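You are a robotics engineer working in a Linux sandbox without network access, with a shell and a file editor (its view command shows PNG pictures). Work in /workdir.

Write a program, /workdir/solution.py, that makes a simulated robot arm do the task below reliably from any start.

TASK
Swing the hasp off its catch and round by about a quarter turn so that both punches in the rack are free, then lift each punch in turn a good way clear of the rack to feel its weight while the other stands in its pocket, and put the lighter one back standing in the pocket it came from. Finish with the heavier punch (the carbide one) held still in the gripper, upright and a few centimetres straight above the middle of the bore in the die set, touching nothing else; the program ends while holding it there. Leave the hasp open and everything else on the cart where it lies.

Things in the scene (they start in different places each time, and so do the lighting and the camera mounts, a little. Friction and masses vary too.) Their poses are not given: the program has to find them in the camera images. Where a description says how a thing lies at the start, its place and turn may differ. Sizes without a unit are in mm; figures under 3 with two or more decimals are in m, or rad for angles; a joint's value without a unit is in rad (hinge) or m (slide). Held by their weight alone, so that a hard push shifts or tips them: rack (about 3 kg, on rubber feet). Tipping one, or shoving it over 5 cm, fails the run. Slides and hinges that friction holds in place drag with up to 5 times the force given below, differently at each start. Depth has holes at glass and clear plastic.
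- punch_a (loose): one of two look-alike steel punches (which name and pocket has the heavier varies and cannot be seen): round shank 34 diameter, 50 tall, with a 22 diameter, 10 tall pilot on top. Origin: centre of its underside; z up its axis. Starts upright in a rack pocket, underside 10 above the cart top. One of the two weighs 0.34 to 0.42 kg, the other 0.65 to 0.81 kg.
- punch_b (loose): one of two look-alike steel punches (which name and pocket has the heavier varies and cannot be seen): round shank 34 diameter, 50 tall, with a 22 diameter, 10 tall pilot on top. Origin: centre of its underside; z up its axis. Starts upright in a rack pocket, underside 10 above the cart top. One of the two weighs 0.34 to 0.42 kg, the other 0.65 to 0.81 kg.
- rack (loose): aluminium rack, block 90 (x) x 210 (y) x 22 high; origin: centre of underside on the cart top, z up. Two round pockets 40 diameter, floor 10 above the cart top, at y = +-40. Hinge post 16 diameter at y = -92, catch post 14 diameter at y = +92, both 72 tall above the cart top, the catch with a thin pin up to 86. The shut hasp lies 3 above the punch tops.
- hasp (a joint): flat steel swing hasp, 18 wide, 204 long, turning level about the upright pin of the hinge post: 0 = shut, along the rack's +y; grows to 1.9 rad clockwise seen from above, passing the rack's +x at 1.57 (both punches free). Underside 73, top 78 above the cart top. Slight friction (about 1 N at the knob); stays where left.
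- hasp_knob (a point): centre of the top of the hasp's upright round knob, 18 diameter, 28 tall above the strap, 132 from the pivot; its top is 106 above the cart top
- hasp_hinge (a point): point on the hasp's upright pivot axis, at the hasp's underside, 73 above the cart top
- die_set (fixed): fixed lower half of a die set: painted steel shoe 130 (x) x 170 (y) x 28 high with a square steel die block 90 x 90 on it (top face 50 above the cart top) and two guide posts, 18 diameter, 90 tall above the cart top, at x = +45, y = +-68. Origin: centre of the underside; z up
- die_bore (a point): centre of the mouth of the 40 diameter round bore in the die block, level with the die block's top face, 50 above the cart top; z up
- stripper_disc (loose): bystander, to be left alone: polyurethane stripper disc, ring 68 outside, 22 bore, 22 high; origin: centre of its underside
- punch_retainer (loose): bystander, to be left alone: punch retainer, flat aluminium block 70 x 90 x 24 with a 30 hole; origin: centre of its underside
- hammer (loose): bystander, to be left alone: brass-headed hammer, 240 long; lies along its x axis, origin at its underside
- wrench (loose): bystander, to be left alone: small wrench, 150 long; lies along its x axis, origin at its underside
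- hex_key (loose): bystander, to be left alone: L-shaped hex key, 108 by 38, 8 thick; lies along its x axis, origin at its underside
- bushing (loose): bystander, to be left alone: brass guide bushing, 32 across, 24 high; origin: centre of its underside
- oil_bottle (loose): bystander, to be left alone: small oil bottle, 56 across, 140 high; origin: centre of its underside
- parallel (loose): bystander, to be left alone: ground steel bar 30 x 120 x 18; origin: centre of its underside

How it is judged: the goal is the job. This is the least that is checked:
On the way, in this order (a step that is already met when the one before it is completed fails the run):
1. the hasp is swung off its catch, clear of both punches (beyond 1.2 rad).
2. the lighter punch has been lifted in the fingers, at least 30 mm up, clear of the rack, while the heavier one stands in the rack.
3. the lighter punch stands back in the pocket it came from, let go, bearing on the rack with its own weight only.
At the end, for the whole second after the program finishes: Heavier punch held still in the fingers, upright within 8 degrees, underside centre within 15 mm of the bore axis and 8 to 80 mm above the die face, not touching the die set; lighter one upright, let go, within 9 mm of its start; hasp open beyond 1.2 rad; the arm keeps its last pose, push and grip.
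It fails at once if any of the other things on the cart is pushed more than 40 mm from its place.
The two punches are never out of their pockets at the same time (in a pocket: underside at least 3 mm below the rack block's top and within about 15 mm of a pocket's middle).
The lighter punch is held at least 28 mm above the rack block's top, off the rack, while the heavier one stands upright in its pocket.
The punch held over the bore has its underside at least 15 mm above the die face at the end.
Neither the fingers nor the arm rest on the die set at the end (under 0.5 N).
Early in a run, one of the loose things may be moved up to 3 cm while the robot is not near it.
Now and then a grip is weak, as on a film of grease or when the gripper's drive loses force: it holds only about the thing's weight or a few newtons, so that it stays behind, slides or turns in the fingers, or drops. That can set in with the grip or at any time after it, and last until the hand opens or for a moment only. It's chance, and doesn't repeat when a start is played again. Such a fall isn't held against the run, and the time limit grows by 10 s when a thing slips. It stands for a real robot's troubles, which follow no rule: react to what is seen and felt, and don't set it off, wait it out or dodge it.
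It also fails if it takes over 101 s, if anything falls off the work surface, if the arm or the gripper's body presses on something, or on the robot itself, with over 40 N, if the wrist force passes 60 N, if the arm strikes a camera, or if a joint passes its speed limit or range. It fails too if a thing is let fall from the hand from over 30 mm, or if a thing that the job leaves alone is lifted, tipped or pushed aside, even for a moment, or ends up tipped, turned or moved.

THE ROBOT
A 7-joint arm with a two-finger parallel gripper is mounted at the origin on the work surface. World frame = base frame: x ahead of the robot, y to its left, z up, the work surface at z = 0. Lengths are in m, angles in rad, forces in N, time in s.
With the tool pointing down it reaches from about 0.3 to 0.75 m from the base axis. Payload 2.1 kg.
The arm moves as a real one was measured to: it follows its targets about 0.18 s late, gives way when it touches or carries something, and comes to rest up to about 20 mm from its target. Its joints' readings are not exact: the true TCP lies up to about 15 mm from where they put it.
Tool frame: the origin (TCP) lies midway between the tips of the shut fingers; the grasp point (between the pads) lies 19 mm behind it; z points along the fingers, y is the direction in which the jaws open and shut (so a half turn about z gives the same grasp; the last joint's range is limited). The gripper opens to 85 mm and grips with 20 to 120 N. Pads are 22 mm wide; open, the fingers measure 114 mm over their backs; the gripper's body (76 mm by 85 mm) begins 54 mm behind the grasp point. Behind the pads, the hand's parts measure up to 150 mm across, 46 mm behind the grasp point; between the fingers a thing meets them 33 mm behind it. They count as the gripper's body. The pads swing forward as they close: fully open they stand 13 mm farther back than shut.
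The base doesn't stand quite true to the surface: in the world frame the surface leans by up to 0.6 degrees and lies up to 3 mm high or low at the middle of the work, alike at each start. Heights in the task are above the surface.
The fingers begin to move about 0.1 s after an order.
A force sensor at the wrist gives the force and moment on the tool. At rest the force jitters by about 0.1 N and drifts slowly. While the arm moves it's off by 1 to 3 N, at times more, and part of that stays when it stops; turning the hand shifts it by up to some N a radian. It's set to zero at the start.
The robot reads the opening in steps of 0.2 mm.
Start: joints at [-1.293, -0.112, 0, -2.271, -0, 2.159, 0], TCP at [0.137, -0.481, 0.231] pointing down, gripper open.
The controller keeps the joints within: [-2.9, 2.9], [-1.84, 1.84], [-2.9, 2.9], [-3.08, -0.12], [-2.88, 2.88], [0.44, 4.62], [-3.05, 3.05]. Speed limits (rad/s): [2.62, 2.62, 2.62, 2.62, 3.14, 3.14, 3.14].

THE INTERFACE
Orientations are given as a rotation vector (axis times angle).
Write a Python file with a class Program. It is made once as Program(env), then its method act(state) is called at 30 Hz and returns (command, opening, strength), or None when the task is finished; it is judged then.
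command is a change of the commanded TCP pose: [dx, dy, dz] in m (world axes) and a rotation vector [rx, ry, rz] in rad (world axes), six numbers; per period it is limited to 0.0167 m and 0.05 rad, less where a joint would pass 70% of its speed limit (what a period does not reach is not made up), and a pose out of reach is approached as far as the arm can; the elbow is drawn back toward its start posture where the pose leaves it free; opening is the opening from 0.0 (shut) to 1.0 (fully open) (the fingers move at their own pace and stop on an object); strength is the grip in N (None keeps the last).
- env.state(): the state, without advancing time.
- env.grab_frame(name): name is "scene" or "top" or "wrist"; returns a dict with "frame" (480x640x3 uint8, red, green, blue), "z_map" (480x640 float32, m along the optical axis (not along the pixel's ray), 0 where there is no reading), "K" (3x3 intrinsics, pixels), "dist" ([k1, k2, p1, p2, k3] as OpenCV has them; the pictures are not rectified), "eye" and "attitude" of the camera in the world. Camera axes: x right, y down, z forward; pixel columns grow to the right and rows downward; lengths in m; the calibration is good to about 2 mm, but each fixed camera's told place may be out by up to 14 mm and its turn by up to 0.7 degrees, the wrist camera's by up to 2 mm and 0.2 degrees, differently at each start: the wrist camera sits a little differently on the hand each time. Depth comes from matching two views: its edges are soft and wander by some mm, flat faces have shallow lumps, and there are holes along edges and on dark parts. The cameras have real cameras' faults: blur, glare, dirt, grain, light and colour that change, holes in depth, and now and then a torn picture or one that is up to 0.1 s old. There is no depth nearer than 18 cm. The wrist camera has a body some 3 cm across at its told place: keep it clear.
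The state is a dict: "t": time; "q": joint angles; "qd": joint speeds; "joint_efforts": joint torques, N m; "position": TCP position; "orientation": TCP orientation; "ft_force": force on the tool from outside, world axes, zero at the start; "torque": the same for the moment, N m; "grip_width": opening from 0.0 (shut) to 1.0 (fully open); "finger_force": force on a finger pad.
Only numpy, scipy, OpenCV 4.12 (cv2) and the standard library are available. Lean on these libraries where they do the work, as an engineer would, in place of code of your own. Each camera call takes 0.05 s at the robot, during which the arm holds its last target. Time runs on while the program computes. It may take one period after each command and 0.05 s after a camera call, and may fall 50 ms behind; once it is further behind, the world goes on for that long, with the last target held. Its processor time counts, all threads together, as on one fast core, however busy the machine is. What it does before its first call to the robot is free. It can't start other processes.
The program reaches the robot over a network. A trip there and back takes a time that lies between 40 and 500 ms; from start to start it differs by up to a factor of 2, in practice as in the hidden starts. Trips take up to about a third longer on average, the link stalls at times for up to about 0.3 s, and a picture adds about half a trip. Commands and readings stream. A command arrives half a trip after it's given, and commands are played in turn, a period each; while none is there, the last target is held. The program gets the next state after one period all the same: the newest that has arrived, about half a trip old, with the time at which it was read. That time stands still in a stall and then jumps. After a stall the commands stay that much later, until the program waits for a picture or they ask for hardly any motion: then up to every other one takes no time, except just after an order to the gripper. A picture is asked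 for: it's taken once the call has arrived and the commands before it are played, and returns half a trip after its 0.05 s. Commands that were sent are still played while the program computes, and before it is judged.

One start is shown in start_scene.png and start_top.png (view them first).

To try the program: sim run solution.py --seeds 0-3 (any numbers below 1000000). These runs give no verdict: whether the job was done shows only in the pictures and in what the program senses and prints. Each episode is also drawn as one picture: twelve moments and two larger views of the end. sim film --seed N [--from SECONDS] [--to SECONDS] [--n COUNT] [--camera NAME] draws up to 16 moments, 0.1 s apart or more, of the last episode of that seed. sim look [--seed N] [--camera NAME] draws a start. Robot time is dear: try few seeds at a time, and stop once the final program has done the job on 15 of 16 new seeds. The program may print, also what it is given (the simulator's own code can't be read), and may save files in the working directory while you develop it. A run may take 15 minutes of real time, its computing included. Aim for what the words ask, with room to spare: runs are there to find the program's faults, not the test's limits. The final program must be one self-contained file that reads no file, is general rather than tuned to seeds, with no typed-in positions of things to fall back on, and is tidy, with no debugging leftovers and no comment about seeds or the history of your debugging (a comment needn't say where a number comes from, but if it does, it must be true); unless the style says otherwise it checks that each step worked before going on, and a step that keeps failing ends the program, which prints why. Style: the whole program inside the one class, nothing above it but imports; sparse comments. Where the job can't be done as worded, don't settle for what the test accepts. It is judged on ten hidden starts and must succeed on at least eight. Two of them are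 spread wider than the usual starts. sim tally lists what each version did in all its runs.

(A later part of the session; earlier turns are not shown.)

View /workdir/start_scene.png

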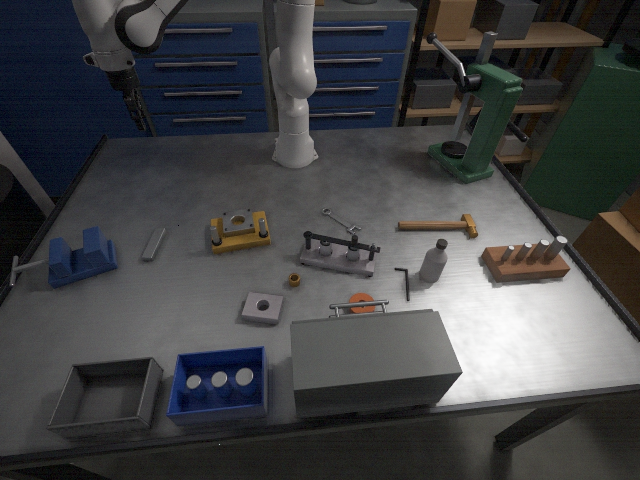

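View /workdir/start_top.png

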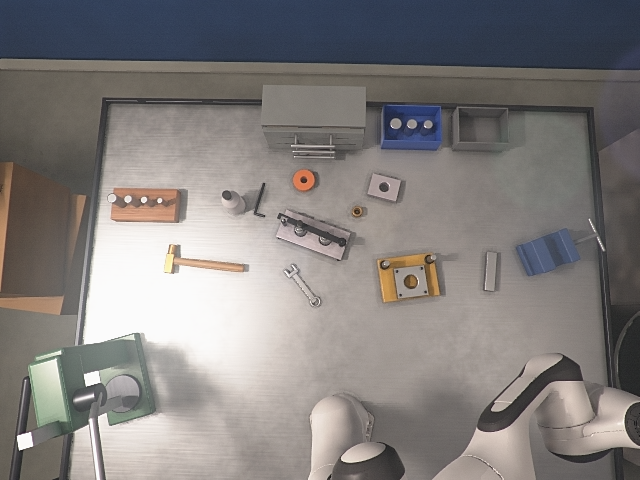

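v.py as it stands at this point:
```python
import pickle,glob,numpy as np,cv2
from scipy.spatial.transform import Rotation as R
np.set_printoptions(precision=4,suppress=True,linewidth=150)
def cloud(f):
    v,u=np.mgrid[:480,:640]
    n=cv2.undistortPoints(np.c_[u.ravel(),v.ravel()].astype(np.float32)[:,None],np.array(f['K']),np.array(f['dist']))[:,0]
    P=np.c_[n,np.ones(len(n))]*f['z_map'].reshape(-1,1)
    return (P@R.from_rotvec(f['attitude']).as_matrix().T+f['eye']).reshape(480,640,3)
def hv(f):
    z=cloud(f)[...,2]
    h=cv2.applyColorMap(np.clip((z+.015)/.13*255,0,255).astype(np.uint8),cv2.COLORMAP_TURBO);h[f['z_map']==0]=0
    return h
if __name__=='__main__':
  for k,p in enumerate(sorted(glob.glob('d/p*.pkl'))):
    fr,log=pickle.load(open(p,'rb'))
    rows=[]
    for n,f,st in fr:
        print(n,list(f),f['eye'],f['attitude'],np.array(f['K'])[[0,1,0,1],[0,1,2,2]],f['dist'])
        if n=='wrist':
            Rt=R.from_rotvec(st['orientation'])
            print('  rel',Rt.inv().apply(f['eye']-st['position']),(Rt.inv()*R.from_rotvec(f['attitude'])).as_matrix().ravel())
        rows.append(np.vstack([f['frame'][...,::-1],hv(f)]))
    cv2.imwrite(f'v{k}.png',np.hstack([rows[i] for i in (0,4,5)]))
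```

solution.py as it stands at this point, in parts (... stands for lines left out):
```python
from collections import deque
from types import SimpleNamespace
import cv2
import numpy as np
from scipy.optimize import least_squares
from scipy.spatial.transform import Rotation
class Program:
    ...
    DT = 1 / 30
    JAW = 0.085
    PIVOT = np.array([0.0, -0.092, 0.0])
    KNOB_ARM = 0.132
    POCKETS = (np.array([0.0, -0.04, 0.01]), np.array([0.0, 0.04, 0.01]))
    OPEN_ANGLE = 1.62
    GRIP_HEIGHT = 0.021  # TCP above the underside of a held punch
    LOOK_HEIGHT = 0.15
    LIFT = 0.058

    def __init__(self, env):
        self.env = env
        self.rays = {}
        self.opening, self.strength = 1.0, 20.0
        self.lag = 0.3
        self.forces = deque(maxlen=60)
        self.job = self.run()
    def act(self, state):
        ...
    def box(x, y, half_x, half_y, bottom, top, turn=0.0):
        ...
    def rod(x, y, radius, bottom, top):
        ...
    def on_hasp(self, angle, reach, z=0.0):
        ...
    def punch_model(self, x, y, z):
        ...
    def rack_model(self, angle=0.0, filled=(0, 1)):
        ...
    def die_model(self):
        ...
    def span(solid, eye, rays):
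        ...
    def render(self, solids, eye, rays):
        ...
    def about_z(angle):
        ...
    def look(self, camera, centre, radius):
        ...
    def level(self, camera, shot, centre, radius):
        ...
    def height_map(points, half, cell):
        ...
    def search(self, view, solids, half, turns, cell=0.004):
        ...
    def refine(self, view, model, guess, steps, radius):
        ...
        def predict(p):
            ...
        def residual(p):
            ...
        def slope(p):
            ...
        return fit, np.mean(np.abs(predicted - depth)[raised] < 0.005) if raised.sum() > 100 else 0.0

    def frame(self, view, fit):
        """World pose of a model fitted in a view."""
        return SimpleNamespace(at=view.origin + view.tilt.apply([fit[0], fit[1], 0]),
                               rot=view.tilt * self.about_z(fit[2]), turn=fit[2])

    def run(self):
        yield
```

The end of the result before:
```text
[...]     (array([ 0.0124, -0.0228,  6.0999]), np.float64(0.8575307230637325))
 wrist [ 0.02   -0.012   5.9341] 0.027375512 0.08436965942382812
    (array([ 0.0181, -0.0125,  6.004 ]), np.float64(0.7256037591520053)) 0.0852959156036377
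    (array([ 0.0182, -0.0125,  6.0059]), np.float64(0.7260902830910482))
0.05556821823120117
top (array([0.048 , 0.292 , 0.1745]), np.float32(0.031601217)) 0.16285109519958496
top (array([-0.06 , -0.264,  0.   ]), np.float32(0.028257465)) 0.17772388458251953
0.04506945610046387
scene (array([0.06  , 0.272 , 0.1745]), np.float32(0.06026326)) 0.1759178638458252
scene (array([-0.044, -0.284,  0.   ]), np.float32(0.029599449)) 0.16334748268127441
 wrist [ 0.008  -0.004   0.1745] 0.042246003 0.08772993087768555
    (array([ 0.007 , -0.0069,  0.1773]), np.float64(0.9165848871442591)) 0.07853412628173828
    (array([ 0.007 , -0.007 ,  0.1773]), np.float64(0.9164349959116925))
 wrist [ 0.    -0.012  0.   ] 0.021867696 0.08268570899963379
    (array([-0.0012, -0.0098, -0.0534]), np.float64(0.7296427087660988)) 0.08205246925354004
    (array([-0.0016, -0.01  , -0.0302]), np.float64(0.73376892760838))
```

```bash
cd /workdir; python3 - <<'E'
s=open('solution.py').read()
s=s[:s.index("    def run(self):")]
s+='''    def place(self, frame, point):
        return frame.at + frame.rot.apply(point)

    def locate(self, name, model, near, turns):
        """Finds a model near a world point with the wrist camera."""
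        for _ in range(3):
            view = self.look("wrist", near, 0.25)
            guess, _ = self.search(view, model(), 0.06, turns)
            if guess is not None:
                fit, agreement = self.refine(view, model, guess, [0.001, 0.001, 0.01], 0.13)
                if agreement > 0.55:
                    return self.frame(view, fit), view, fit
        raise RuntimeError(f"the {name} is not seen where it should be")

    def survey_rack(self, angle, turns=None):
        turns = self.rack.turn + np.arange(-0.3, 0.31, 0.15) if turns is None else turns
        self.rack, view, fit = self.locate("rack", lambda: self.rack_model(angle), self.rack.at, turns)
        return view, fit

    def hasp_angle(self, view, fit):
        points = self.about_z(-fit[2]).apply(view.points - [fit[0], fit[1], 0]) - self.PIVOT
        reach = np.hypot(points[:, 0], points[:, 1])
        strap = points[(points[:, 2] > 0.074) & (points[:, 2] < 0.11) & (reach > 0.03) & (reach < 0.2)]
        angles = np.arange(-0.1, 2.0, 0.005)
        across = np.outer(np.cos(angles), strap[:, 0]) - np.outer(np.sin(angles), strap[:, 1])
        votes = np.clip((0.013 - np.abs(across)) / 0.006, 0, 1).sum(1)
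        return angles[votes.argmax()] if votes.max() > 60 else None

    # ---------------------------------------------------------------- motion

    def tool(self, frame, yaw):
        """Tool pointing down onto a frame, its x axis at `yaw` from the frame's."""
        return frame.rot * self.about_z(yaw) * Rotation.from_rotvec([np.pi, 0, 0])

    def best_yaw(self, frame):
        """Jaws along the frame's x, on the side that leaves the last joint room to swing."""
        wanted = np.arctan2(frame.at[1], frame.at[0]) + self.OPEN_ANGLE / 2 - frame.turn
        return np.pi / 2 if np.sin(wanted) > 0 else -np.pi / 2

    def error(self, at, rot):
        turn = rot * Rotation.from_rotvec(self.state["orientation"]).inv()
        return np.r_[at - self.state["position"], turn.as_rotvec()]

    def step(self, at, rot, gain=0.0):
        """One period toward a pose. A slow integrator trims away sag and joint friction."""
        self.at, self.rot = at, rot
        self.trail.append((at, rot))
        error = self.error(*self.trail[max(0, len(self.trail) - 1 - round(self.lag / self.DT))])
        self.trim += gain * error * self.DT / self.lag
        self.trim = np.clip(self.trim, -self.TRIM_LIMIT, self.TRIM_LIMIT)
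        shift = at + self.trim[:3] - self.sent_at
        turn = (Rotation.from_rotvec(self.trim[3:]) * rot * self.sent_rot.inv()).as_rotvec()
        shift /= max(1, np.linalg.norm(shift) / 0.016)
        turn /= max(1, np.linalg.norm(turn) / 0.048)
        self.sent_at, self.sent_rot = self.sent_at + shift, Rotation.from_rotvec(turn) * self.sent_rot
        return np.r_[shift, turn], self.opening, self.strength

    def ease(self, seconds):
        return (1 - np.cos(np.linspace(0, np.pi, max(2, round(seconds / self.DT)) + 1)[1:])) / 2

    def wait(self, seconds, gain=0.0):
        for _ in range(round(seconds / self.DT)):
            yield self.step(self.at, self.rot, gain)

    def move(self, at, rot=None, speed=0.2, gain=0.2):
        start, first = self.at, self.rot
        turn = np.zeros(3) if rot is None else (rot * first.inv()).as_rotvec()
        # Turn the way that keeps the last joint within its range.
        bearing = np.arctan2(at[1], at[0]) - np.arctan2(start[1], start[0])
        if abs(self.state["q"][6] + bearing - turn[2]) > np.pi:
            turn *= 1 - 2 * np.pi / np.linalg.norm(turn)
        seconds = max(np.linalg.norm(at - start) / speed, np.linalg.norm(turn) / 0.85, 0.4)
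        for u in self.ease(seconds):
            point = start + u * (at - start)
            point[:2] *= max(1, 0.34 / np.linalg.norm(point[:2]))
            yield self.step(point, Rotation.from_rotvec(u * turn) * first, gain)

    def settle(self, tolerance=0.001, seconds=2.0):
        yield from self.wait(self.lag, 0.4)
        calm = 0
        for _ in range(round(seconds / self.DT)):
            error = self.error(self.at, self.rot)
            good = np.linalg.norm(error[:3]) < tolerance and np.linalg.norm(error[3:]) < 10 * tolerance
            calm = calm + 1 if good else 0
            if calm > 3:
                return
            yield self.step(self.at, self.rot, 0.6)

    def force(self, count=10):
        return np.mean(list(self.forces)[-count:], axis=0)

    def width(self):
        return self.state["grip_width"] * self.JAW

    def jaws(self, width, strength=None):
        self.opening, self.strength = width / self.JAW, strength or self.strength
        yield from self.wait(self.lag + 0.1)
        widths = deque(maxlen=6)
        for _ in range(60):
            widths.append(self.width())
            if len(widths) == 6 and np.ptp(widths) < 0.0005:
                return
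            yield self.step(self.at, self.rot)

    def hover(self, frame, point, yaw, height):
        yield from self.move(self.place(frame, [point[0], point[1], height]), self.tool(frame, yaw))
        yield from self.settle(0.003, 0.7)
        yield from self.wait(0.15)

    # ------------------------------------------------------------------ task

    def swing(self, start):
        knob = self.on_hasp(start, self.KNOB_ARM, 0.086)
        self.opening = 0.05 / self.JAW
        yield from self.move(self.place(self.rack, knob), self.tool(self.rack, self.yaw - start), 0.08, 0.4)
        yield from self.settle(0.0015, 1.0)
        yield from self.jaws(0.0, 20.0)
        print("knob", self.width(), self.force())
        for u in self.ease(3.0):
            angle = start + u * (self.OPEN_ANGLE - start)
            yield self.step(self.place(self.rack, self.on_hasp(angle, self.KNOB_ARM, 0.086)),
                            self.tool(self.rack, self.yaw - angle), 0.2)
        yield from self.wait(self.lag)
        print("swung", self.width(), self.force())
        yield from self.jaws(0.05)
        yield from self.move(self.at + self.rack.rot.apply([0, 0, self.LOOK_HEIGHT - 0.086]))

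    def pick(self, i):
        self.opening = 0.062 / self.JAW
        yield from self.hover(self.rack, self.POCKETS[i], self.yaw, self.LOOK_HEIGHT)
        view, fit = self.survey_rack(self.OPEN_ANGLE)
        print("rack", self.rack.at, self.rack.turn, self.hasp_angle(view, fit))
        self.home = self.place(self.rack, self.POCKETS[i] + [0, 0, self.GRIP_HEIGHT])
        self.up = self.rack.rot.apply([0, 0, 1])
        yield from self.move(self.home, self.tool(self.rack, self.yaw), 0.1, 0.4)
        yield from self.settle()
        yield from self.wait(0.3)
        self.tare = self.force()
        yield from self.jaws(0.0, 80.0)
        print("gripped", self.width(), self.force() - self.tare, self.error(self.at, self.rot))
        yield from self.move(self.home + self.LIFT * self.up, None, 0.06, 0.4)
        yield from self.settle(0.002, 1.0)
        yield from self.wait(0.4)
        self.look("wrist", self.rack.at, 0.25)
        print("weight", self.force() - self.tare, self.width())
        return (self.tare - self.force())[2]

    def put_back(self):
        yield from self.move(self.home + 0.018 * self.up, None, 0.06, 0.4)
        yield from self.settle()
        held = self.force()
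        print("over rim", self.error(self.at, self.rot))
        for _ in range(60):
            yield self.step(self.at - 0.02 * self.DT * self.up, self.rot, 0.4 * np.array([1, 1, 0, 1, 1, 1]))
            if self.force(3)[2] - held[2] > 3.0:
                break
        yield from self.wait(self.lag)
        print("down", self.state["position"] - self.home, self.force(3) - self.tare)
        yield from self.jaws(0.062)
        print("released", self.force(3) - self.tare)
        yield from self.move(self.home + 0.119 * self.up, None, 0.15)

    def run(self):
        self.at = self.sent_at = np.array(self.state["position"])
        self.rot = self.sent_rot = Rotation.from_rotvec(self.state["orientation"])
        self.trim, self.trail = np.zeros(6), deque(maxlen=40)
        circle = np.arange(0, 2 * np.pi, np.pi / 18)
        view = self.look("top", np.array([0.45, 0.0]), 0.45)
        self.rack, die = (self.frame(view, self.search(view, m, 0.5, circle)[0])
                          for m in (self.rack_model(), self.die_model()))
        self.yaw = self.best_yaw(self.rack)
        yield from self.hover(die, [0, 0], self.best_yaw(die), 0.19)
        self.die, _, _ = self.locate("die set", self.die_model, die.at, circle)
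        print("die", self.die.at, self.die.turn)
        yield from self.hover(self.rack, [0, 0], self.yaw, 0.19)
        self.survey_rack(0.0, circle)
        print("rack", self.rack.at, self.rack.turn)
        self.yaw = self.best_yaw(self.rack)
        yield from self.hover(self.rack, self.POCKETS[1], self.yaw, self.LOOK_HEIGHT)
        view, fit = self.survey_rack(0.0)
        angle = self.hasp_angle(view, fit)
        print("rack", self.rack.at, self.rack.turn, angle)
        yield from self.swing(0.0)
        first = yield from self.pick(0)
        yield from self.put_back()
        second = yield from self.pick(1)
        if first > second:
            yield from self.put_back()
            yield from self.pick(0)
        yield from self.move(self.home + 0.105 * self.up, None, 0.1)
        yield from self.move(self.place(self.die, [0, 0, 0.135]), self.tool(self.die, self.best_yaw(self.die)))
        yield from self.move(self.place(self.die, [0, 0, 0.095 + self.GRIP_HEIGHT]))
        yield from self.settle(0.002, 1.0)
        self.look("wrist", self.die.at, 0.25)
        print("end", self.force() - self.tare, self.width())
'''
s=s.replace("    LIFT = 0.058\n","    LIFT = 0.058\n    TRIM_LIMIT = np.array([0.025, 0.025, 0.025, 0.08, 0.08, 0.08])\n")
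open('solution.py','w').write(s)
E
cat > wrap.txt <<'E'


import pickle as _pk, time as _tm, os as _os
_Base = Program
np.set_printoptions(precision=4, suppress=True, linewidth=170)
class _Env:
    def __init__(s, env, f): s.e, s.f = env, f
    def state(s): return s.e.state()
    def grab_frame(s, n):
        fr = s.e.grab_frame(n); _pk.dump(('F', n, fr, s.e.state()), s.f); s.f.flush(); return fr
class Program(_Base):
    def __init__(s, env):
        name = f'{int(_tm.time()*1000)%10**8}_{_os.getpid()}'
        s.f = open(f'/workdir/d/r{name}.pkl', 'wb'); print('log', name)
        super().__init__(_Env(env, s.f))
    def act(s, st):
        r = super().act(st)
        g = s.job; names = []
        while g is not None and getattr(g, 'gi_frame', None) is not None:
            names.append(g.gi_code.co_name); g = g.gi_yieldfrom
        _pk.dump(('S', st, s.at, s.rot.as_rotvec(), s.trim.copy(), s.opening, names), s.f); s.f.flush()
        return r
E
cat solution.py wrap.txt > dev.py; sim run dev.py --seeds 1-2
```

```text
seed 1: ran (50.24 s, 1.67 s of it while the program computed)
  peaks (forces smoothed over 0.04 s; joint_speed as a share of its limit): {'wrist_N': 7.87, 'joint_speed': 0.39}
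  printed:
    log 20993208_3088
    die [ 0.4049 -0.2915  0.008 ] -0.061057201858514466
    rack [0.5202 0.2696 0.0057] 0.16839832499134386
    rack [0.5197 0.2701 0.0056] 0.1713790355146337 0.010000000000000092
    knob 0.01684672131147541 [-0.6249  1.3207 -0.0176]
    swung 0.01684672131147541 [-6.1913  3.0041  1.0148]
    rack [0.518  0.2686 0.0055] 0.19453615048037667 1.6150000000000015
    gripped 0.03174959016393442 [-0.8052 -0.2482  0.4765] [ 0.0011  0.     -0.0001  0.0026 -0.0054  0.0053]
    weight [-0.0037  0.0636 -3.5104] 0.03174959016393442
    over rim [-0.0001 -0.0003  0.     -0.0032  0.004  -0.0003]
    down [-0.0008  0.      0.0002] [-4.1508 -1.6271  2.9215]
    released [-0.4397  0.0223  0.0176]
    rack [0.519  0.2702 0.0058] 0.19598748216788964 1.6100000000000014
    gripped 0.03153360655737705 [-0.6778 -0.0705  0.1203] [ 0.0017  0.0009 -0.0016  0.0003  0.0026  0.0012]
    weight [-0.1605 -0.1033 -6.8424] 0.03153360655737705
    end [ 0.0072 -0.0827 -6.6635] 0.03153360655737705
seed 2: ran (50.02 s, 1.84 s of it while the program computed)
  peaks (forces smoothed over 0.04 s; joint_speed as a share of its limit): {'wrist_N': 8.28, 'joint_speed': 0.46}
  printed:
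    log 20993216_3090
    die [0.4572 0.137  0.0026] 6.001514115343335
    rack [ 0.4349 -0.2208  0.0043] 6.0894043480915965
    rack [ 0.4356 -0.2195  0.0048] 6.090225618589678 0.015000000000000097
    knob 0.017062704918032787 [-1.0101  0.4647  1.1343]
    swung 0.017062704918032787 [-5.2295  3.2049  1.2743]
    rack [ 0.4322 -0.2203  0.0043] 6.112321712467584 1.6350000000000016
    gripped 0.03174959016393442 [-0.715   0.4547  3.1497] [ 0.0001  0.0006 -0.0005  0.0038  0.0006 -0.0013]
    weight [ 0.0974 -0.011  -3.6819] 0.03174959016393442
    over rim [ 0.0003 -0.0014  0.0002  0.0003  0.0018  0.0006]
    down [ 0.0016 -0.0008  0.0005] [-1.5181  1.0851  3.7281]
    released [-0.1052  0.1158 -0.2755]
    rack [ 0.4339 -0.2197  0.0049] 6.1123075398247595 1.6300000000000014
    gripped 0.03174959016393442 [-0.5264  0.2842 -0.5385] [-0.0001  0.0007 -0.0003  0.0003 -0.0066 -0.0009]
    weight [-0.1066  0.0493 -6.8811] 0.03174959016393442
    end [-0.0973  0.0401 -6.8756] 0.03174959016393442
seed 1 drawn, picture: /workdir/pics/film_4_1.png
seed 2 drawn, picture: /workdir/pics/film_4_2.png
2 run
```

View /workdir/pics/film_4_1.png

```bash
cd /workdir; cat > lg.py <<'E'
from v import *
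def load(name):
    S,F=[],[]
    with open(glob.glob(f'd/r{name}*.pkl')[0],'rb') as f:
        while True:
            try: r=pickle.load(f)
            except Exception: break
            (S if r[0]=='S' else F).append(r[1:])
    return S,F
def trace(S,t0=0,t1=999,k=4):
    for st,at,rot,trim,op,names in S[::k]:
        if t0<=st['t']<=t1: print(f"{st['t']:.2f}",(at*1000).round(1),((st['position']-at)*1000).round(1),(trim[:3]*1000).round(1),st['ft_force'].round(1),round(st['grip_width']*85,1),round(st['finger_force'],1),'/'.join(names[1:]))
def sheet(F,idx,out='m.png',depth=True):
    cols=[np.vstack([(255*(F[i][1]['frame'][...,::-1]/255.)**.6).astype(np.uint8)]+([hv(F[i][1])] if depth else [])) for i in idx]
    cv2.imwrite(out,np.hstack(cols))
E
python3 -c "
from lg import *
S,F=load('20993208');trace(S,10,42,6);print([(n,round(s['t'],1)) for n,f,s in F]);sheet(F,[4,5,8])"; python3 -c "import matplotlib"
```

View /workdir/m.png

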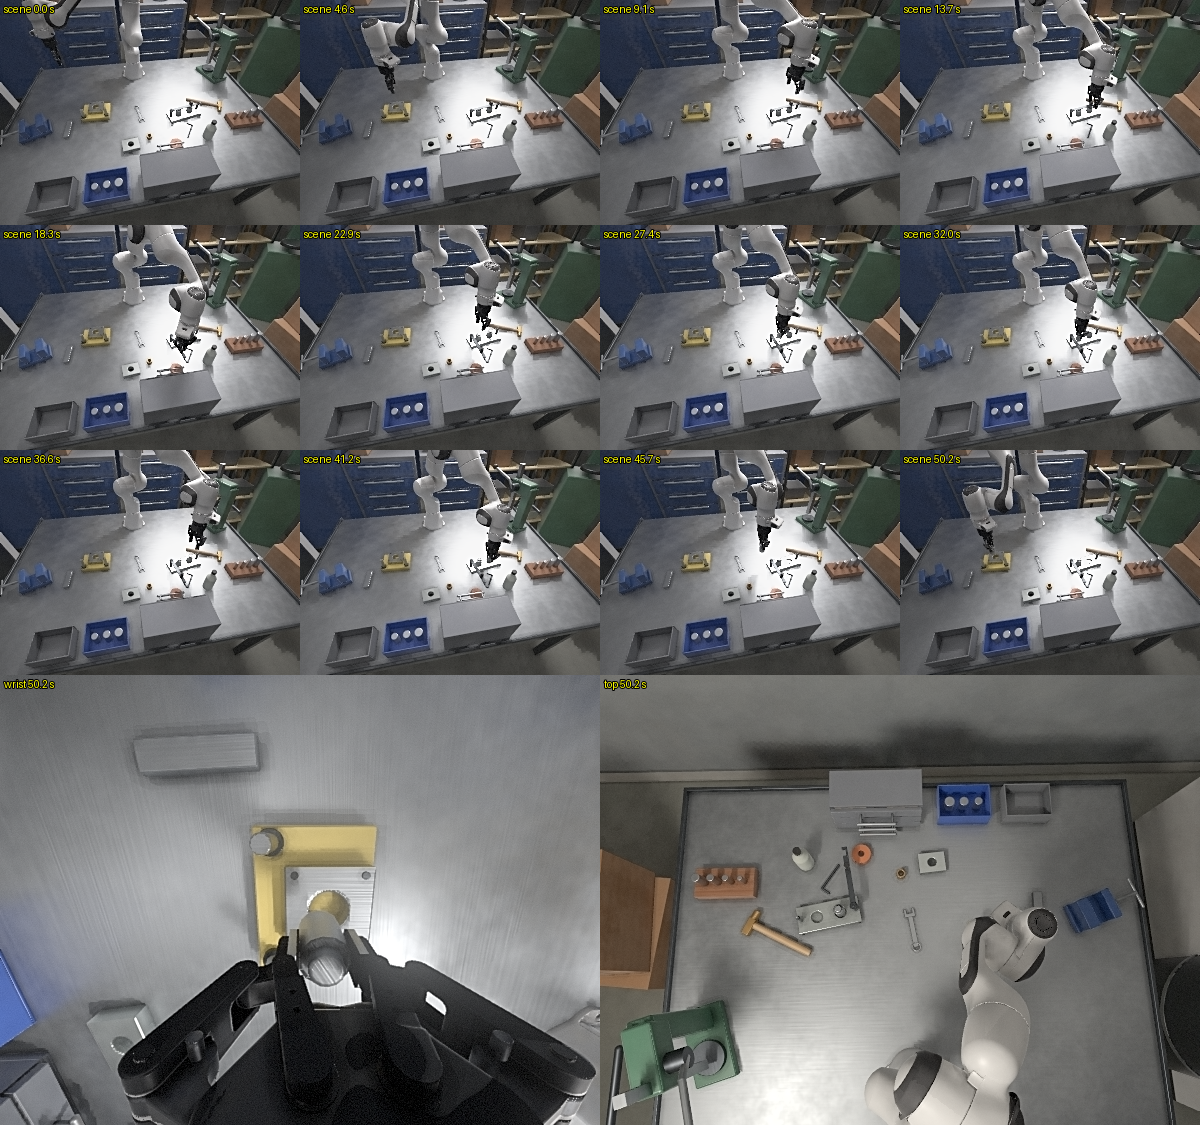

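```text
10.32 [503.3 297.5 179.5] [-1.6 -6.3 10.8] [ 4.8 -0.9  5.1] [-0.7  1.2  0.2] 85.1 0.0 hover/move
10.53 [510.3 308.8 156.1] [ -8.7 -17.5  34.1] [ 4.5 -0.9  5.4] [-0.7  0.9  0.3] 85.1 0.0 hover/move
10.72 [510.5 309.1 155.5] [ -8.3 -13.3  25.3] [5.1 0.5 3. ] [-0.9  0.9  0.7] 85.1 0.0 hover/settle/wait
10.93 [510.5 309.1 155.5] [-7.  -3.9  3.2] [7.2 2.4 0.1] [-0.6  1.5 -0.6] 85.1 0.0 hover/settle
11.12 [510.5 309.1 155.5] [-4.5 -1.8 -3.7] [9.4 3.2 0.9] [-0.6  1.2 -0.2] 85.1 0.0 hover/settle
11.32 [510.5 309.1 155.5] [-0.9 -1.3 -2.7] [10.3  3.8  2.2] [-0.7  1.4  0.1] 85.1 0.0 hover/settle
11.53 [510.5 309.1 155.5] [ 1.7 -0.8 -1.8] [10.3  4.   2.6] [-0.7  1.  -0.1] 85.1 0.0 hover/wait
12.22 [510.6 309.2 148.9] [ 3.6 -0.8  5. ] [9.5 4.2 3. ] [-0.8  1.   0.1] 85.1 0.0 swing/move
12.43 [510.8 309.3 127.7] [ 3.6 -1.2 26.2] [8.6 4.4 3.3] [-0.9  1.   0.2] 74.1 0.0 swing/move
12.62 [511.  309.5 104. ] [ 4.9 -0.2 45.2] [7.4 4.5 2.7] [-0.8  1.1  0.9] 50.1 0.0 swing/move
12.82 [511.2 309.5  91.7] [ 6.2  1.4 36.4] [5.9 4.3 0.6] [-0.7  1.2  0.6] 50.1 0.0 swing/move
13.03 [511.2 309.5  91.5] [5.3 1.7 9.7] [ 4.5  3.8 -0.9] [-1.1  1.3 -0.1] 49.9 0.0 swing/settle/wait
13.22 [511.2 309.5  91.5] [ 4.4  1.2 -4.2] [ 3.2  3.5 -0.5] [-0.4  1.2 -0.4] 49.9 0.0 swing/settle
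13.43 [511.2 309.5  91.5] [ 4.3  1.4 -4.9] [1.6 3.  1.3] [-0.5  1.2  0.1] 49.9 0.0 swing/settle
13.62 [511.2 309.5  91.5] [ 4.1  2.1 -5. ] [0.1 2.4 3.2] [-0.5  1.2  0.2] 49.9 0.0 swing/settle
13.82 [511.2 309.5  91.5] [ 3.8  2.6 -5. ] [-1.4  1.5  5. ] [-0.5  1.2 -0.2] 49.9 0.0 swing/settle
14.03 [511.2 309.5  91.5] [ 3.   2.4 -4. ] [-2.6  0.5  6.7] [-0.6  1.1 -0.1] 49.9 0.0 swing/settle
14.22 [511.2 309.5  91.5] [ 1.8  1.7 -1.9] [-3.4 -0.1  7.6] [-0.6  1.2  0.3] 49.9 0.0 swing/jaws/wait
14.42 [511.2 309.5  91.5] [ 0.5  0.8 -0.1] [-3.4 -0.1  7.6] [-0.8  1.2 -0.1] 49.9 0.0 swing/jaws/wait
14.62 [511.2 309.5  91.5] [-0.4  0.2  0.9] [-3.4 -0.1  7.6] [-0.6  1.3 -0.1] 28.1 0.0 swing/jaws/wait
14.82 [511.2 309.5  91.5] [-1.   0.2  1. ] [-3.4 -0.1  7.6] [-0.4  1.3  0.3] 16.8 21.4 swing/jaws
15.03 [512.8 309.8  91.5] [-2.6 -0.   1. ] [-3.3 -0.1  7.5] [-0.3  1.3  0.3] 16.8 21.4 swing
15.22 [518.9 310.6  91.6] [-8.7 -0.9  0.9] [-3.2 -0.1  7.4] [-0.5  1.5  0.3] 16.8 21.4 swing
15.43 [529.3 311.4  91.8] [-19.1  -1.7   0.7] [-2.9 -0.1  7.3] [-1.2  2.   1.1] 16.8 21.5 swing
15.62 [543.7 311.1  92.1] [-33.1  -1.4   0.6] [-1.9 -0.   7.1] [-2.7  3.3 -2.7] 16.8 21.2 swing
15.82 [561.1 308.6  92.5] [-44.8   1.4   0.3] [0.  0.2 7. ] [-3.   3.5 -3.1] 16.8 21.1 swing
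16.02 [580.4 302.9  92.9] [-47.9   7.7   0. ] [2.1 0.2 6.9] [-3.2  4.2 -2.3] 16.8 21.2 swing
16.23 [599.9 293.6  93.2] [-47.8  15.   -0.2] [4.1 0.1 6.9] [-3.2  4.7 -2.4] 16.8 21.2 swing
16.43 [618.2 280.8  93.6] [-44.5  22.   -0.4] [ 5.8 -0.1  6.8] [-2.4  4.4 -2.1] 16.8 21.2 swing
16.62 [633.9 265.4  93.9] [-38.8  27.5  -0.6] [ 7.3 -0.5  6.8] [-2.6  4.1 -1.8] 16.8 21.2 swing
16.82 [646.1 248.7  94.2] [-31.9  31.   -0.6] [ 8.6 -1.   6.8] [-2.8  4.2 -2.3] 16.8 21.2 swing
17.02 [654.6 232.3  94.3] [-24.2  31.3  -0.7] [ 9.6 -1.4  6.9] [-3.   3.6 -1.2] 16.8 21.3 swing
17.23 [660.  217.7  94.4] [-17.1  28.6  -0.7] [10.5 -1.8  6.9] [-3.5  3.5 -2.1] 16.8 21.3 swing
17.43 [662.9 206.2  94.5] [-11.7  23.8  -0.6] [11.2 -2.2  7. ] [-4.4  2.9 -1.6] 16.8 21.3 swing
17.62 [664.3 198.7  94.5] [-7.9 17.5 -0.6] [11.9 -2.6  7. ] [-4.7  3.3 -0.9] 16.8 21.3 swing
17.82 [664.7 195.6  94.5] [-5.6 10.5 -0.7] [12.4 -2.9  7.1] [-5.3  3.2 -0.4] 16.8 21.4 swing
18.02 [664.7 195.6  94.5] [-4.2  3.5 -0.8] [12.5 -3.   7.1] [-6.1  3.2  0.8] 16.8 21.5 swing/wait
18.23 [664.7 195.6  94.5] [-3.8  1.2 -0.8] [12.5 -3.   7.1] [-6.6  2.6  1.6] 16.8 21.5 swing/jaws/wait
18.43 [664.7 195.6  94.5] [-3.8  1.2 -0.9] [12.5 -3.   7.1] [-6.9  2.1  2.1] 16.8 21.7 swing/jaws/wait
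18.62 [664.7 195.6  94.5] [ 1.4 -1.7  2.4] [12.5 -3.   7.1] [0.2 0.7 0.1] 38.9 0.0 swing/jaws/wait
18.82 [664.7 195.6  94.5] [ 5.3 -5.   5. ] [12.5 -3.   7.1] [0.4 0.7 0.2] 49.9 0.0 swing/jaws
19.02 [664.2 195.6 118.3] [  5.4  -4.  -19.2] [12.  -2.5  6.6] [0.1 0.9 0.1] 49.9 0.0 swing/move
19.23 [663.4 195.5 157.4] [  6.7  -3.1 -57.8] [11.4 -2.1  6.1] [-0.   0.6 -0.7] 49.9 0.0 swing/move
19.43 [660.7 196.2 158.5] [ 15.3  -1.6 -38.1] [10.2 -1.8  6.9] [ 1.1  0.9 -0.7] 49.9 0.0 pick/hover/move
19.62 [650.9 198.7 158.3] [25.5 -2.5 -1.2] [ 8.6 -1.9  8.2] [-0.3  0.7  1.4] 61.1 0.0 pick/hover/move
19.82 [634.9 202.7 158. ] [39.4 -4.5  6.8] [ 6.8 -2.   7.5] [1.  0.6 0.7] 62.0 0.0 pick/hover/move
20.02 [614.3 207.9 157.5] [48.4 -5.9  1. ] [ 4.7 -2.2  7.2] [ 0.3  1.2 -0.5] 62.0 0.0 pick/hover/move
20.23 [591.5 213.6 157.1] [53.1 -7.1 -0.2] [ 2.7 -2.5  7.3] [0.6 2.1 0.4] 62.0 0.0 pick/hover/move
20.43 [568.9 219.3 156.6] [53.2 -7.   1. ] [ 0.7 -2.7  7.3] [ 1.   2.  -0.7] 62.0 0.0 pick/hover/move
20.62 [549.  224.3 156.2] [47.5 -5.6  1.6] [-1.  -3.1  7.2] [-0.6  0.2  0. ] 62.0 0.0 pick/hover/move
20.82 [533.9 228.1 155.9] [37.1 -3.5  1.7] [-2.3 -3.5  7.1] [-0.7  1.   0.4] 62.0 0.0 pick/hover/move
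21.02 [525.2 230.3 155.7] [23.4 -1.3  1.5] [-3.2 -4.   7. ] [-0.5  1.6  0.1] 62.0 0.0 pick/hover/move
21.23 [523.5 230.7 155.7] [8.4 0.5 1.3] [-3.6 -4.4  6.8] [-1.3  1.1 -0.6] 62.0 0.0 pick/hover/settle/wait
21.43 [523.5 230.7 155.7] [-0.5  0.   1.2] [-3.7 -4.7  6.5] [-0.8  1.2  0.1] 62.0 0.0 pick/hover/settle/wait
21.62 [523.5 230.7 155.7] [-2.6 -1.2  0.9] [-3.2 -4.4  6.2] [-0.7  1.1 -0. ] 62.0 0.0 pick/hover/wait
22.21 [523.6 230.7 153.7] [-2.8 -0.2  2. ] [-2.8 -4.4  6.2] [-0.6  1.2 -0. ] 62.0 0.0 pick/move
22.41 [523.8 230.5 138.3] [-2.9 -0.2 17.3] [-2.1 -4.3  6.2] [-0.7  1.2  0. ] 62.0 0.0 pick/move
22.61 [524.1 230.2 111.6] [-3.3 -0.5 41.9] [-1.5 -4.2  5.9] [-0.4  1.3  0.7] 62.0 0.0 pick/move
22.81 [524.5 229.9  80.8] [-5.5 -1.9 60.5] [-0.5 -3.7  3.9] [-0.7  1.2  0.9] 62.0 0.0 pick/move
23.01 [524.9 229.6  54.1] [-6.1 -2.6 59.3] [ 0.9 -3.   0.8] [-0.4  1.2  0.9] 62.0 0.0 pick/move
23.21 [525.1 229.5  38.7] [-5.3 -2.7 39.7] [ 2.2 -2.2 -1.7] [-0.   1.1  0. ] 62.0 0.0 pick/move
23.41 [525.1 229.5  36.7] [-6.  -3.3 11.1] [ 3.5 -1.4 -2.5] [-0.9  1.3 -0. ] 62.0 0.0 pick/settle/wait
23.61 [525.1 229.5  36.7] [-7.4 -3.8 -5.1] [ 5.2 -0.5 -1.7] [-0.9  1.  -0.4] 62.0 0.0 pick/settle/wait
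23.81 [525.1 229.5  36.7] [-5.5 -3.  -5.5] [7.6 0.8 0.5] [-0.8  0.8  0.1] 62.0 0.0 pick/settle
24.01 [525.1 229.5  36.7] [-1.9 -1.7 -3. ] [8.8 1.6 2. ] [-0.8  1.4  0. ] 62.0 0.0 pick/settle
24.21 [525.1 229.5  36.7] [ 1.1 -0.7 -1. ] [8.9 2.  2.7] [-0.9  1.1  0.2] 62.0 0.0 pick/settle
24.41 [525.1 229.5  36.7] [ 3.2 -0.2  0.5] [8.  2.1 2.7] [-0.8  1.2 -0.1] 62.0 0.0 pick/settle
24.61 [525.1 229.5  36.7] [ 3.9 -0.2  1. ] [6.6 2.2 2.4] [-0.7  1.2 -0. ] 62.0 0.0 pick/settle
24.81 [525.1 229.5  36.7] [ 3.1 -0.8  0.9] [5.3 2.4 2. ] [-0.6  1.3  0. ] 62.0 0.0 pick/settle
25.01 [525.1 229.5  36.7] [ 2.  -1.3  0.7] [4.3 2.8 1.7] [-0.4  1.  -0. ] 62.0 0.0 pick/settle
25.21 [525.1 229.5  36.7] [ 0.8 -1.1  0.4] [3.9 3.3 1.5] [-0.6  1.2  0.2] 62.0 0.0 pick/settle
25.40 [525.1 229.5  36.7] [-0.  -0.6  0.1] [3.7 3.5 1.4] [-0.7  1.2  0.2] 62.0 0.0 pick/wait
25.61 [525.1 229.5  36.7] [-0.4 -0.2 -0.1] [3.7 3.5 1.4] [-0.6  1.2  0.1] 62.0 0.0 pick/wait
25.81 [525.1 229.5  36.7] [-0.5  0.  -0.2] [3.7 3.5 1.4] [-0.6  1.2  0. ] 62.0 0.0 pick/jaws/wait
26.01 [525.1 229.5  36.7] [-0.4  0.  -0.1] [3.7 3.5 1.4] [-0.5  1.2 -0.1] 55.1 0.0 pick/jaws/wait
26.21 [525.1 229.5  36.7] [-1.2 -0.1  0.2] [3.7 3.5 1.4] [ 0.1  1.6 -2.9] 31.7 79.4 pick/jaws
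26.41 [525.1 229.5  38.2] [-1.1  0.  -1.4] [3.9 3.5 1.4] [-1.3  0.9  1. ] 31.7 80.0 pick/move
26.61 [524.8 229.5  49.4] [ -0.9  -0.  -12.7] [4.2 3.5 1.4] [-1.4  0.9  1.1] 31.7 80.0 pick/move
26.81 [524.5 229.5  67.3] [ -0.4  -0.  -30.3] [4.4 3.5 1.7] [-0.5  1.2 -3.2] 31.7 79.7 pick/move
27.01 [524.1 229.6  84.5] [  0.2  -0.1 -45.2] [4.6 3.6 4.4] [-1.3  1.1 -4.2] 31.7 79.5 pick/move
27.21 [523.9 229.6  94. ] [  1.6   0.5 -40.6] [4.6 3.5 9.3] [-0.5  1.2 -3.9] 31.7 79.5 pick/move
27.41 [523.9 229.6  94.7] [  4.2   1.4 -18.4] [ 3.8  3.2 13.3] [-0.6  1.2 -3. ] 31.7 79.5 pick/settle/wait
27.61 [523.9 229.6  94.7] [ 4.8  1.8 -2.9] [ 2.6  2.8 15.1] [-0.5  1.4 -2.7] 31.7 79.5 pick/settle/wait
27.81 [523.9 229.6  94.7] [4.9 2.1 0.6] [ 0.8  2.  15.1] [-0.8  1.3 -3.2] 31.7 79.5 pick/settle
28.01 [523.9 229.6  94.7] [4.7 2.1 0.6] [-1.   1.2 14.9] [-0.6  1.2 -3.6] 31.7 79.5 pick/settle
28.21 [523.9 229.6  94.7] [4.5 2.1 0.4] [-2.8  0.4 14.7] [-0.5  1.3 -3.5] 31.7 79.5 pick/settle
28.41 [523.9 229.6  94.7] [ 3.1  1.6 -0.1] [-4.2 -0.3 14.6] [-0.5  1.  -3.7] 31.7 79.5 pick/settle
28.61 [523.9 229.6  94.7] [ 1.   0.7 -0.3] [-4.9 -0.7 14.7] [-0.5  1.  -3.5] 31.7 79.5 pick/settle
28.82 [523.9 229.6  94.7] [-0.9 -0.2  0. ] [-4.9 -0.7 14.7] [-0.5  1.2 -3.5] 31.7 79.5 pick/wait
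29.01 [523.9 229.6  94.7] [-1.8 -0.8  0.4] [-4.9 -0.7 14.7] [-0.5  1.4 -3.4] 31.7 79.5 pick/wait
29.47 [524.1 229.6  86.4] [-2.1 -0.9  8.7] [-4.4 -0.4 14.6] [-0.5  1.3 -3.6] 31.7 79.5 put_back/move
29.67 [524.4 229.5  68.5] [-2.9 -1.  26.3] [-3.9 -0.2 14.5] [-0.1  1.4 -3.3] 31.7 79.5 put_back/move
29.87 [524.7 229.5  55.7] [-6.8 -2.6 34.5] [-2.7  0.3 13.1] [-0.5  1.3 -2.3] 31.7 79.5 put_back/move
30.07 [524.7 229.5  54.7] [-8.4 -3.2 20.7] [-0.8  1.1 10.1] [-0.6  1.4 -3.1] 31.7 79.5 put_back/settle/wait
30.27 [524.7 229.5  54.7] [-8.3 -3.1  4.9] [1.3 1.9 7.9] [-0.5  1.1 -3.9] 31.7 79.5 put_back/settle/wait
30.47 [524.7 229.5  54.7] [-7.7 -3.1 -0.1] [4.3 3.1 7.4] [-0.5  1.2 -3.6] 31.7 79.5 put_back/settle
30.67 [524.7 229.5  54.7] [-6.6 -2.6  0.1] [6.9 4.1 7.5] [-0.7  1.3 -3.4] 31.7 79.5 put_back/settle
30.87 [524.7 229.5  54.7] [-5.6 -2.2  0.3] [9.2 5.  7.4] [-0.9  0.9 -3.4] 31.7 79.5 put_back/settle
31.07 [524.7 229.5  54.7] [-3.8 -1.4  0.4] [11.   5.7  7.2] [-0.8  1.1 -3.4] 31.7 79.5 put_back/settle
31.27 [524.7 229.5  54.7] [-1.3 -0.3  0.2] [11.9  6.   7.1] [-0.7  1.1 -3.3] 31.7 79.5 put_back/settle
31.47 [524.8 229.5  52.7] [0.6 0.5 1.8] [12.   5.9  7.1] [-0.8  1.1 -3.4] 31.7 79.5 put_back
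31.67 [524.8 229.5  48.7] [1.7 0.9 5.3] [11.6  5.7  7.1] [-0.8  1.1 -3.4] 31.7 79.5 put_back
31.87 [524.9 229.5  44.7] [1.2 0.7 7.2] [11.2  5.5  7.1] [-0.8  1.1 -3.1] 31.7 79.5 put_back
32.07 [525.  229.5  40.7] [0.1 0.3 7.2] [11.   5.4  7.1] [-1.1  1.  -2.9] 31.7 79.5 put_back
32.27 [525.1 229.5  36.7] [-1.   0.1  7.4] [11.2  5.4  7.1] [-1.2  1.  -3.1] 31.7 79.6 put_back
32.47 [525.2 229.4  32.7] [-1.  0.  7.] [11.4  5.4  7.1] [-1.2  1.1 -3.2] 31.7 79.6 put_back
32.67 [525.2 229.4  30. ] [-1.   0.1  6.8] [11.5  5.3  7.1] [-4.6 -0.5  2.3] 31.7 80.1 put_back/wait
32.87 [525.2 229.4  30. ] [-1.   0.1  6.9] [11.5  5.3  7.1] [-4.6 -0.4  2.9] 31.7 80.1 put_back/wait
33.08 [525.2 229.4  30. ] [-1.   0.1  6.8] [11.5  5.3  7.1] [-4.7 -0.4  2.9] 31.7 80.1 put_back/jaws/wait
33.27 [525.2 229.4  30. ] [-0.5  0.3  6.4] [11.5  5.3  7.1] [-0.5  1.   0.4] 38.9 0.0 put_back/jaws/wait
33.47 [525.2 229.4  30. ] [2.6 1.2 6.2] [11.5  5.3  7.1] [-0.7  1.2  0.1] 62.0 0.0 put_back/jaws
33.66 [525.1 229.4  34.4] [3.1 1.3 2. ] [11.3  5.3  6.7] [-0.9  1.2  0.1] 62.0 0.0 put_back/move
33.87 [524.5 229.5  66.1] [  3.8   1.3 -29.6] [11.   5.1  5.9] [-1.   1.1 -0.1] 62.0 0.0 put_back/move
34.07 [523.6 229.6 112.3] [  8.2   2.8 -72.4] [10.4  4.8  5.5] [-0.7  0.7 -0.9] 62.0 0.0 put_back/move
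34.27 [522.8 229.7 147.9] [ 13.2   4.5 -82.3] [9.1 4.3 6.9] [-1.2  1.2 -1.1] 62.0 0.0 put_back/move
34.47 [521.7 235.  155.6] [ 15.3  -0.6 -40. ] [7.5 3.7 8.7] [-0.6  1.   0.2] 62.0 0.0 pick/hover/move
34.67 [511.1 288.6 155.3] [ 22.8 -55.4  -0.2] [5.9 3.2 9.2] [-1.2  0.6  1.2] 62.0 0.0 pick/hover/move
34.87 [507.2 308.2 155.2] [ 20.8 -64.3   7.7] [4.3 3.3 8.1] [-0.  -1.5 -0.6] 62.0 0.0 pick/hover/settle/wait
35.07 [507.2 308.2 155.2] [  3.9 -15.6   7.2] [2.7 6.2 6.3] [-0.9  2.2  0. ] 62.0 0.0 pick/hover/settle/wait
35.27 [507.2 308.2 155.2] [-3.8  6.2  4. ] [3.5 5.4 4.5] [-1.1  1.7 -0. ] 62.0 0.0 pick/hover/settle
35.47 [507.2 308.2 155.2] [-2.1  4.5  1.9] [4.6 3.5 3.5] [-0.8  1.2  0.4] 62.0 0.0 pick/hover/settle
35.66 [507.2 308.2 155.2] [-0.9  2.7  0.7] [5.1 2.1 3. ] [-0.8  1.2  0.2] 62.0 0.0 pick/hover/settle
35.87 [507.2 308.2 155.2] [ 0.4  0.7 -0.3] [5.2 1.9 3. ] [-0.8  1.4  0.2] 62.0 0.0 pick/hover/wait
36.60 [507.5 308.3 147.2] [ 1.2 -0.9  7.4] [4.8 2.1 3.1] [-0.8  1.2  0.1] 62.0 0.0 pick/move
36.80 [508.1 308.5 125.5] [ 0.4 -1.3 28.5] [4.5 2.3 3.2] [-1.   1.2  0.2] 62.0 0.0 pick/move
37.00 [508.9 308.8  95.9] [-2.3 -2.6 50.2] [4.5 2.7 1.9] [-0.9  0.9  1. ] 62.0 0.0 pick/move
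37.20 [509.8 309.1  66.3] [-1.1 -1.4 58.7] [ 4.7  3.1 -1.1] [-0.5  1.5  0.5] 62.0 0.0 pick/move
37.40 [510.4 309.4  44.6] [ 0.9  0.2 46.9] [ 4.3  3.1 -4.4] [-0.3  2.4  0.8] 62.0 0.0 pick/move
37.60 [510.6 309.4  36.7] [ 1.4  0.8 20.5] [ 3.8  2.9 -6.1] [-0.4  1.8  0. ] 62.0 0.0 pick/move
37.80 [510.6 309.4  36.7] [ 1.3  1.3 -3.3] [ 3.4  2.6 -5.6] [-0.7  1.3 -0.2] 62.0 0.0 pick/settle/wait
38.01 [510.6 309.4  36.7] [  1.6   1.7 -10.4] [ 2.9  2.1 -2.7] [-0.9  1.  -0.1] 62.0 0.0 pick/settle
38.20 [510.6 309.4  36.7] [  2.4   2.3 -10.1] [2.1 1.3 1.2] [-0.5  1.2  0.1] 62.0 0.0 pick/settle
38.40 [510.6 309.4  36.7] [ 3.1  2.8 -9.4] [1.1 0.3 5. ] [-0.7  0.9 -0. ] 62.0 0.0 pick/settle
38.60 [510.6 309.4  36.7] [ 4.1  3.4 -6.1] [-0.4 -0.9  7.9] [-0.6  1.2 -0.1] 62.0 0.0 pick/settle
38.80 [510.6 309.4  36.7] [ 3.8  2.9 -2.1] [-1.9 -2.1  9.4] [-0.5  1.1  0.3] 62.0 0.0 pick/settle
39.00 [510.6 309.4  36.7] [2.4 1.9 0.7] [-3.1 -3.   9.5] [-0.8  1.3  0.1] 62.0 0.0 pick/settle
39.20 [510.6 309.4  36.7] [0.9 0.8 1.9] [-3.7 -3.4  8.9] [-0.9  1.3  0.1] 62.0 0.0 pick/settle
39.40 [510.6 309.4  36.7] [-0.2 -0.1  1.7] [-3.8 -3.5  8.2] [-0.8  1.3  0.1] 62.0 0.0 pick/settle
39.60 [510.6 309.4  36.7] [-0.8 -0.5  1.2] [-3.5 -3.4  7.7] [-0.7  1.1  0.1] 62.0 0.0 pick/settle
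39.79 [510.6 309.4  36.7] [-0.9 -0.6  1.2] [-3.2 -3.2  7.2] [-0.6  1.3  0.1] 62.0 0.0 pick/settle
40.00 [510.6 309.4  36.7] [-0.9 -0.6  1.2] [-3. -3.  7.] [-0.7  1.3  0.1] 62.0 0.0 pick/wait
40.20 [510.6 309.4  36.7] [-0.9 -0.6  1.2] [-3. -3.  7.] [-0.7  1.3  0.1] 62.0 0.0 pick/wait
40.39 [510.6 309.4  36.7] [-0.9 -0.7  1.1] [-3. -3.  7.] [-0.7  1.3  0.2] 62.0 0.0 pick/jaws/wait
40.60 [510.6 309.4  36.7] [-0.8 -0.7  1.2] [-3. -3.  7.] [-0.6  1.3  0.1] 45.1 0.0 pick/jaws/wait
40.79 [510.6 309.4  36.7] [-1.6 -0.9  1.6] [-3. -3.  7.] [-0.2  1.7 -0. ] 31.5 80.7 pick/jaws
41.00 [510.5 309.4  40.8] [-1.6 -0.9 -2.6] [-2.7 -2.8  6.7] [-0.2  1.7  0.1] 31.5 80.7 pick/move
41.20 [510.2 309.4  54.9] [ -1.3  -0.9 -16.7] [-2.3 -2.6  6.3] [-0.2  1.7  0.2] 31.5 80.7 pick/move
41.40 [509.9 309.4  73.4] [ -0.8  -0.9 -35. ] [-1.9 -2.4  7.3] [-0.4  1.5 -5.1] 31.5 80.3 pick/move
41.60 [509.6 309.4  88.7] [ -2.7  -2.5 -46.8] [-1.3 -1.9 11.6] [-0.7  0.8 -7.8] 31.5 80.0 pick/move
41.80 [509.4 309.4  94.6] [ -3.   -3.  -34.6] [-0.4 -1.2 17.6] [-0.9  1.1 -6.9] 31.5 80.0 pick/move
42.00 [509.4 309.4  94.6] [ -2.7  -2.9 -12. ] [ 0.4 -0.4 21.6] [-0.8  1.3 -5.9] 31.5 80.0 pick/settle/wait
[('top', 0.2), ('wrist', 5.3), ('wrist', 9.8), ('wrist', 11.9), ('wrist', 22.0), ('wrist', 29.3), ('wrist', 36.1), ('wrist', 43.8), ('wrist', 48.9)]
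Traceback (most recent call last):
  File "<string>", line 1, in <module>
    import matplotlib
ModuleNotFoundError: No module named 'matplotlib'
```

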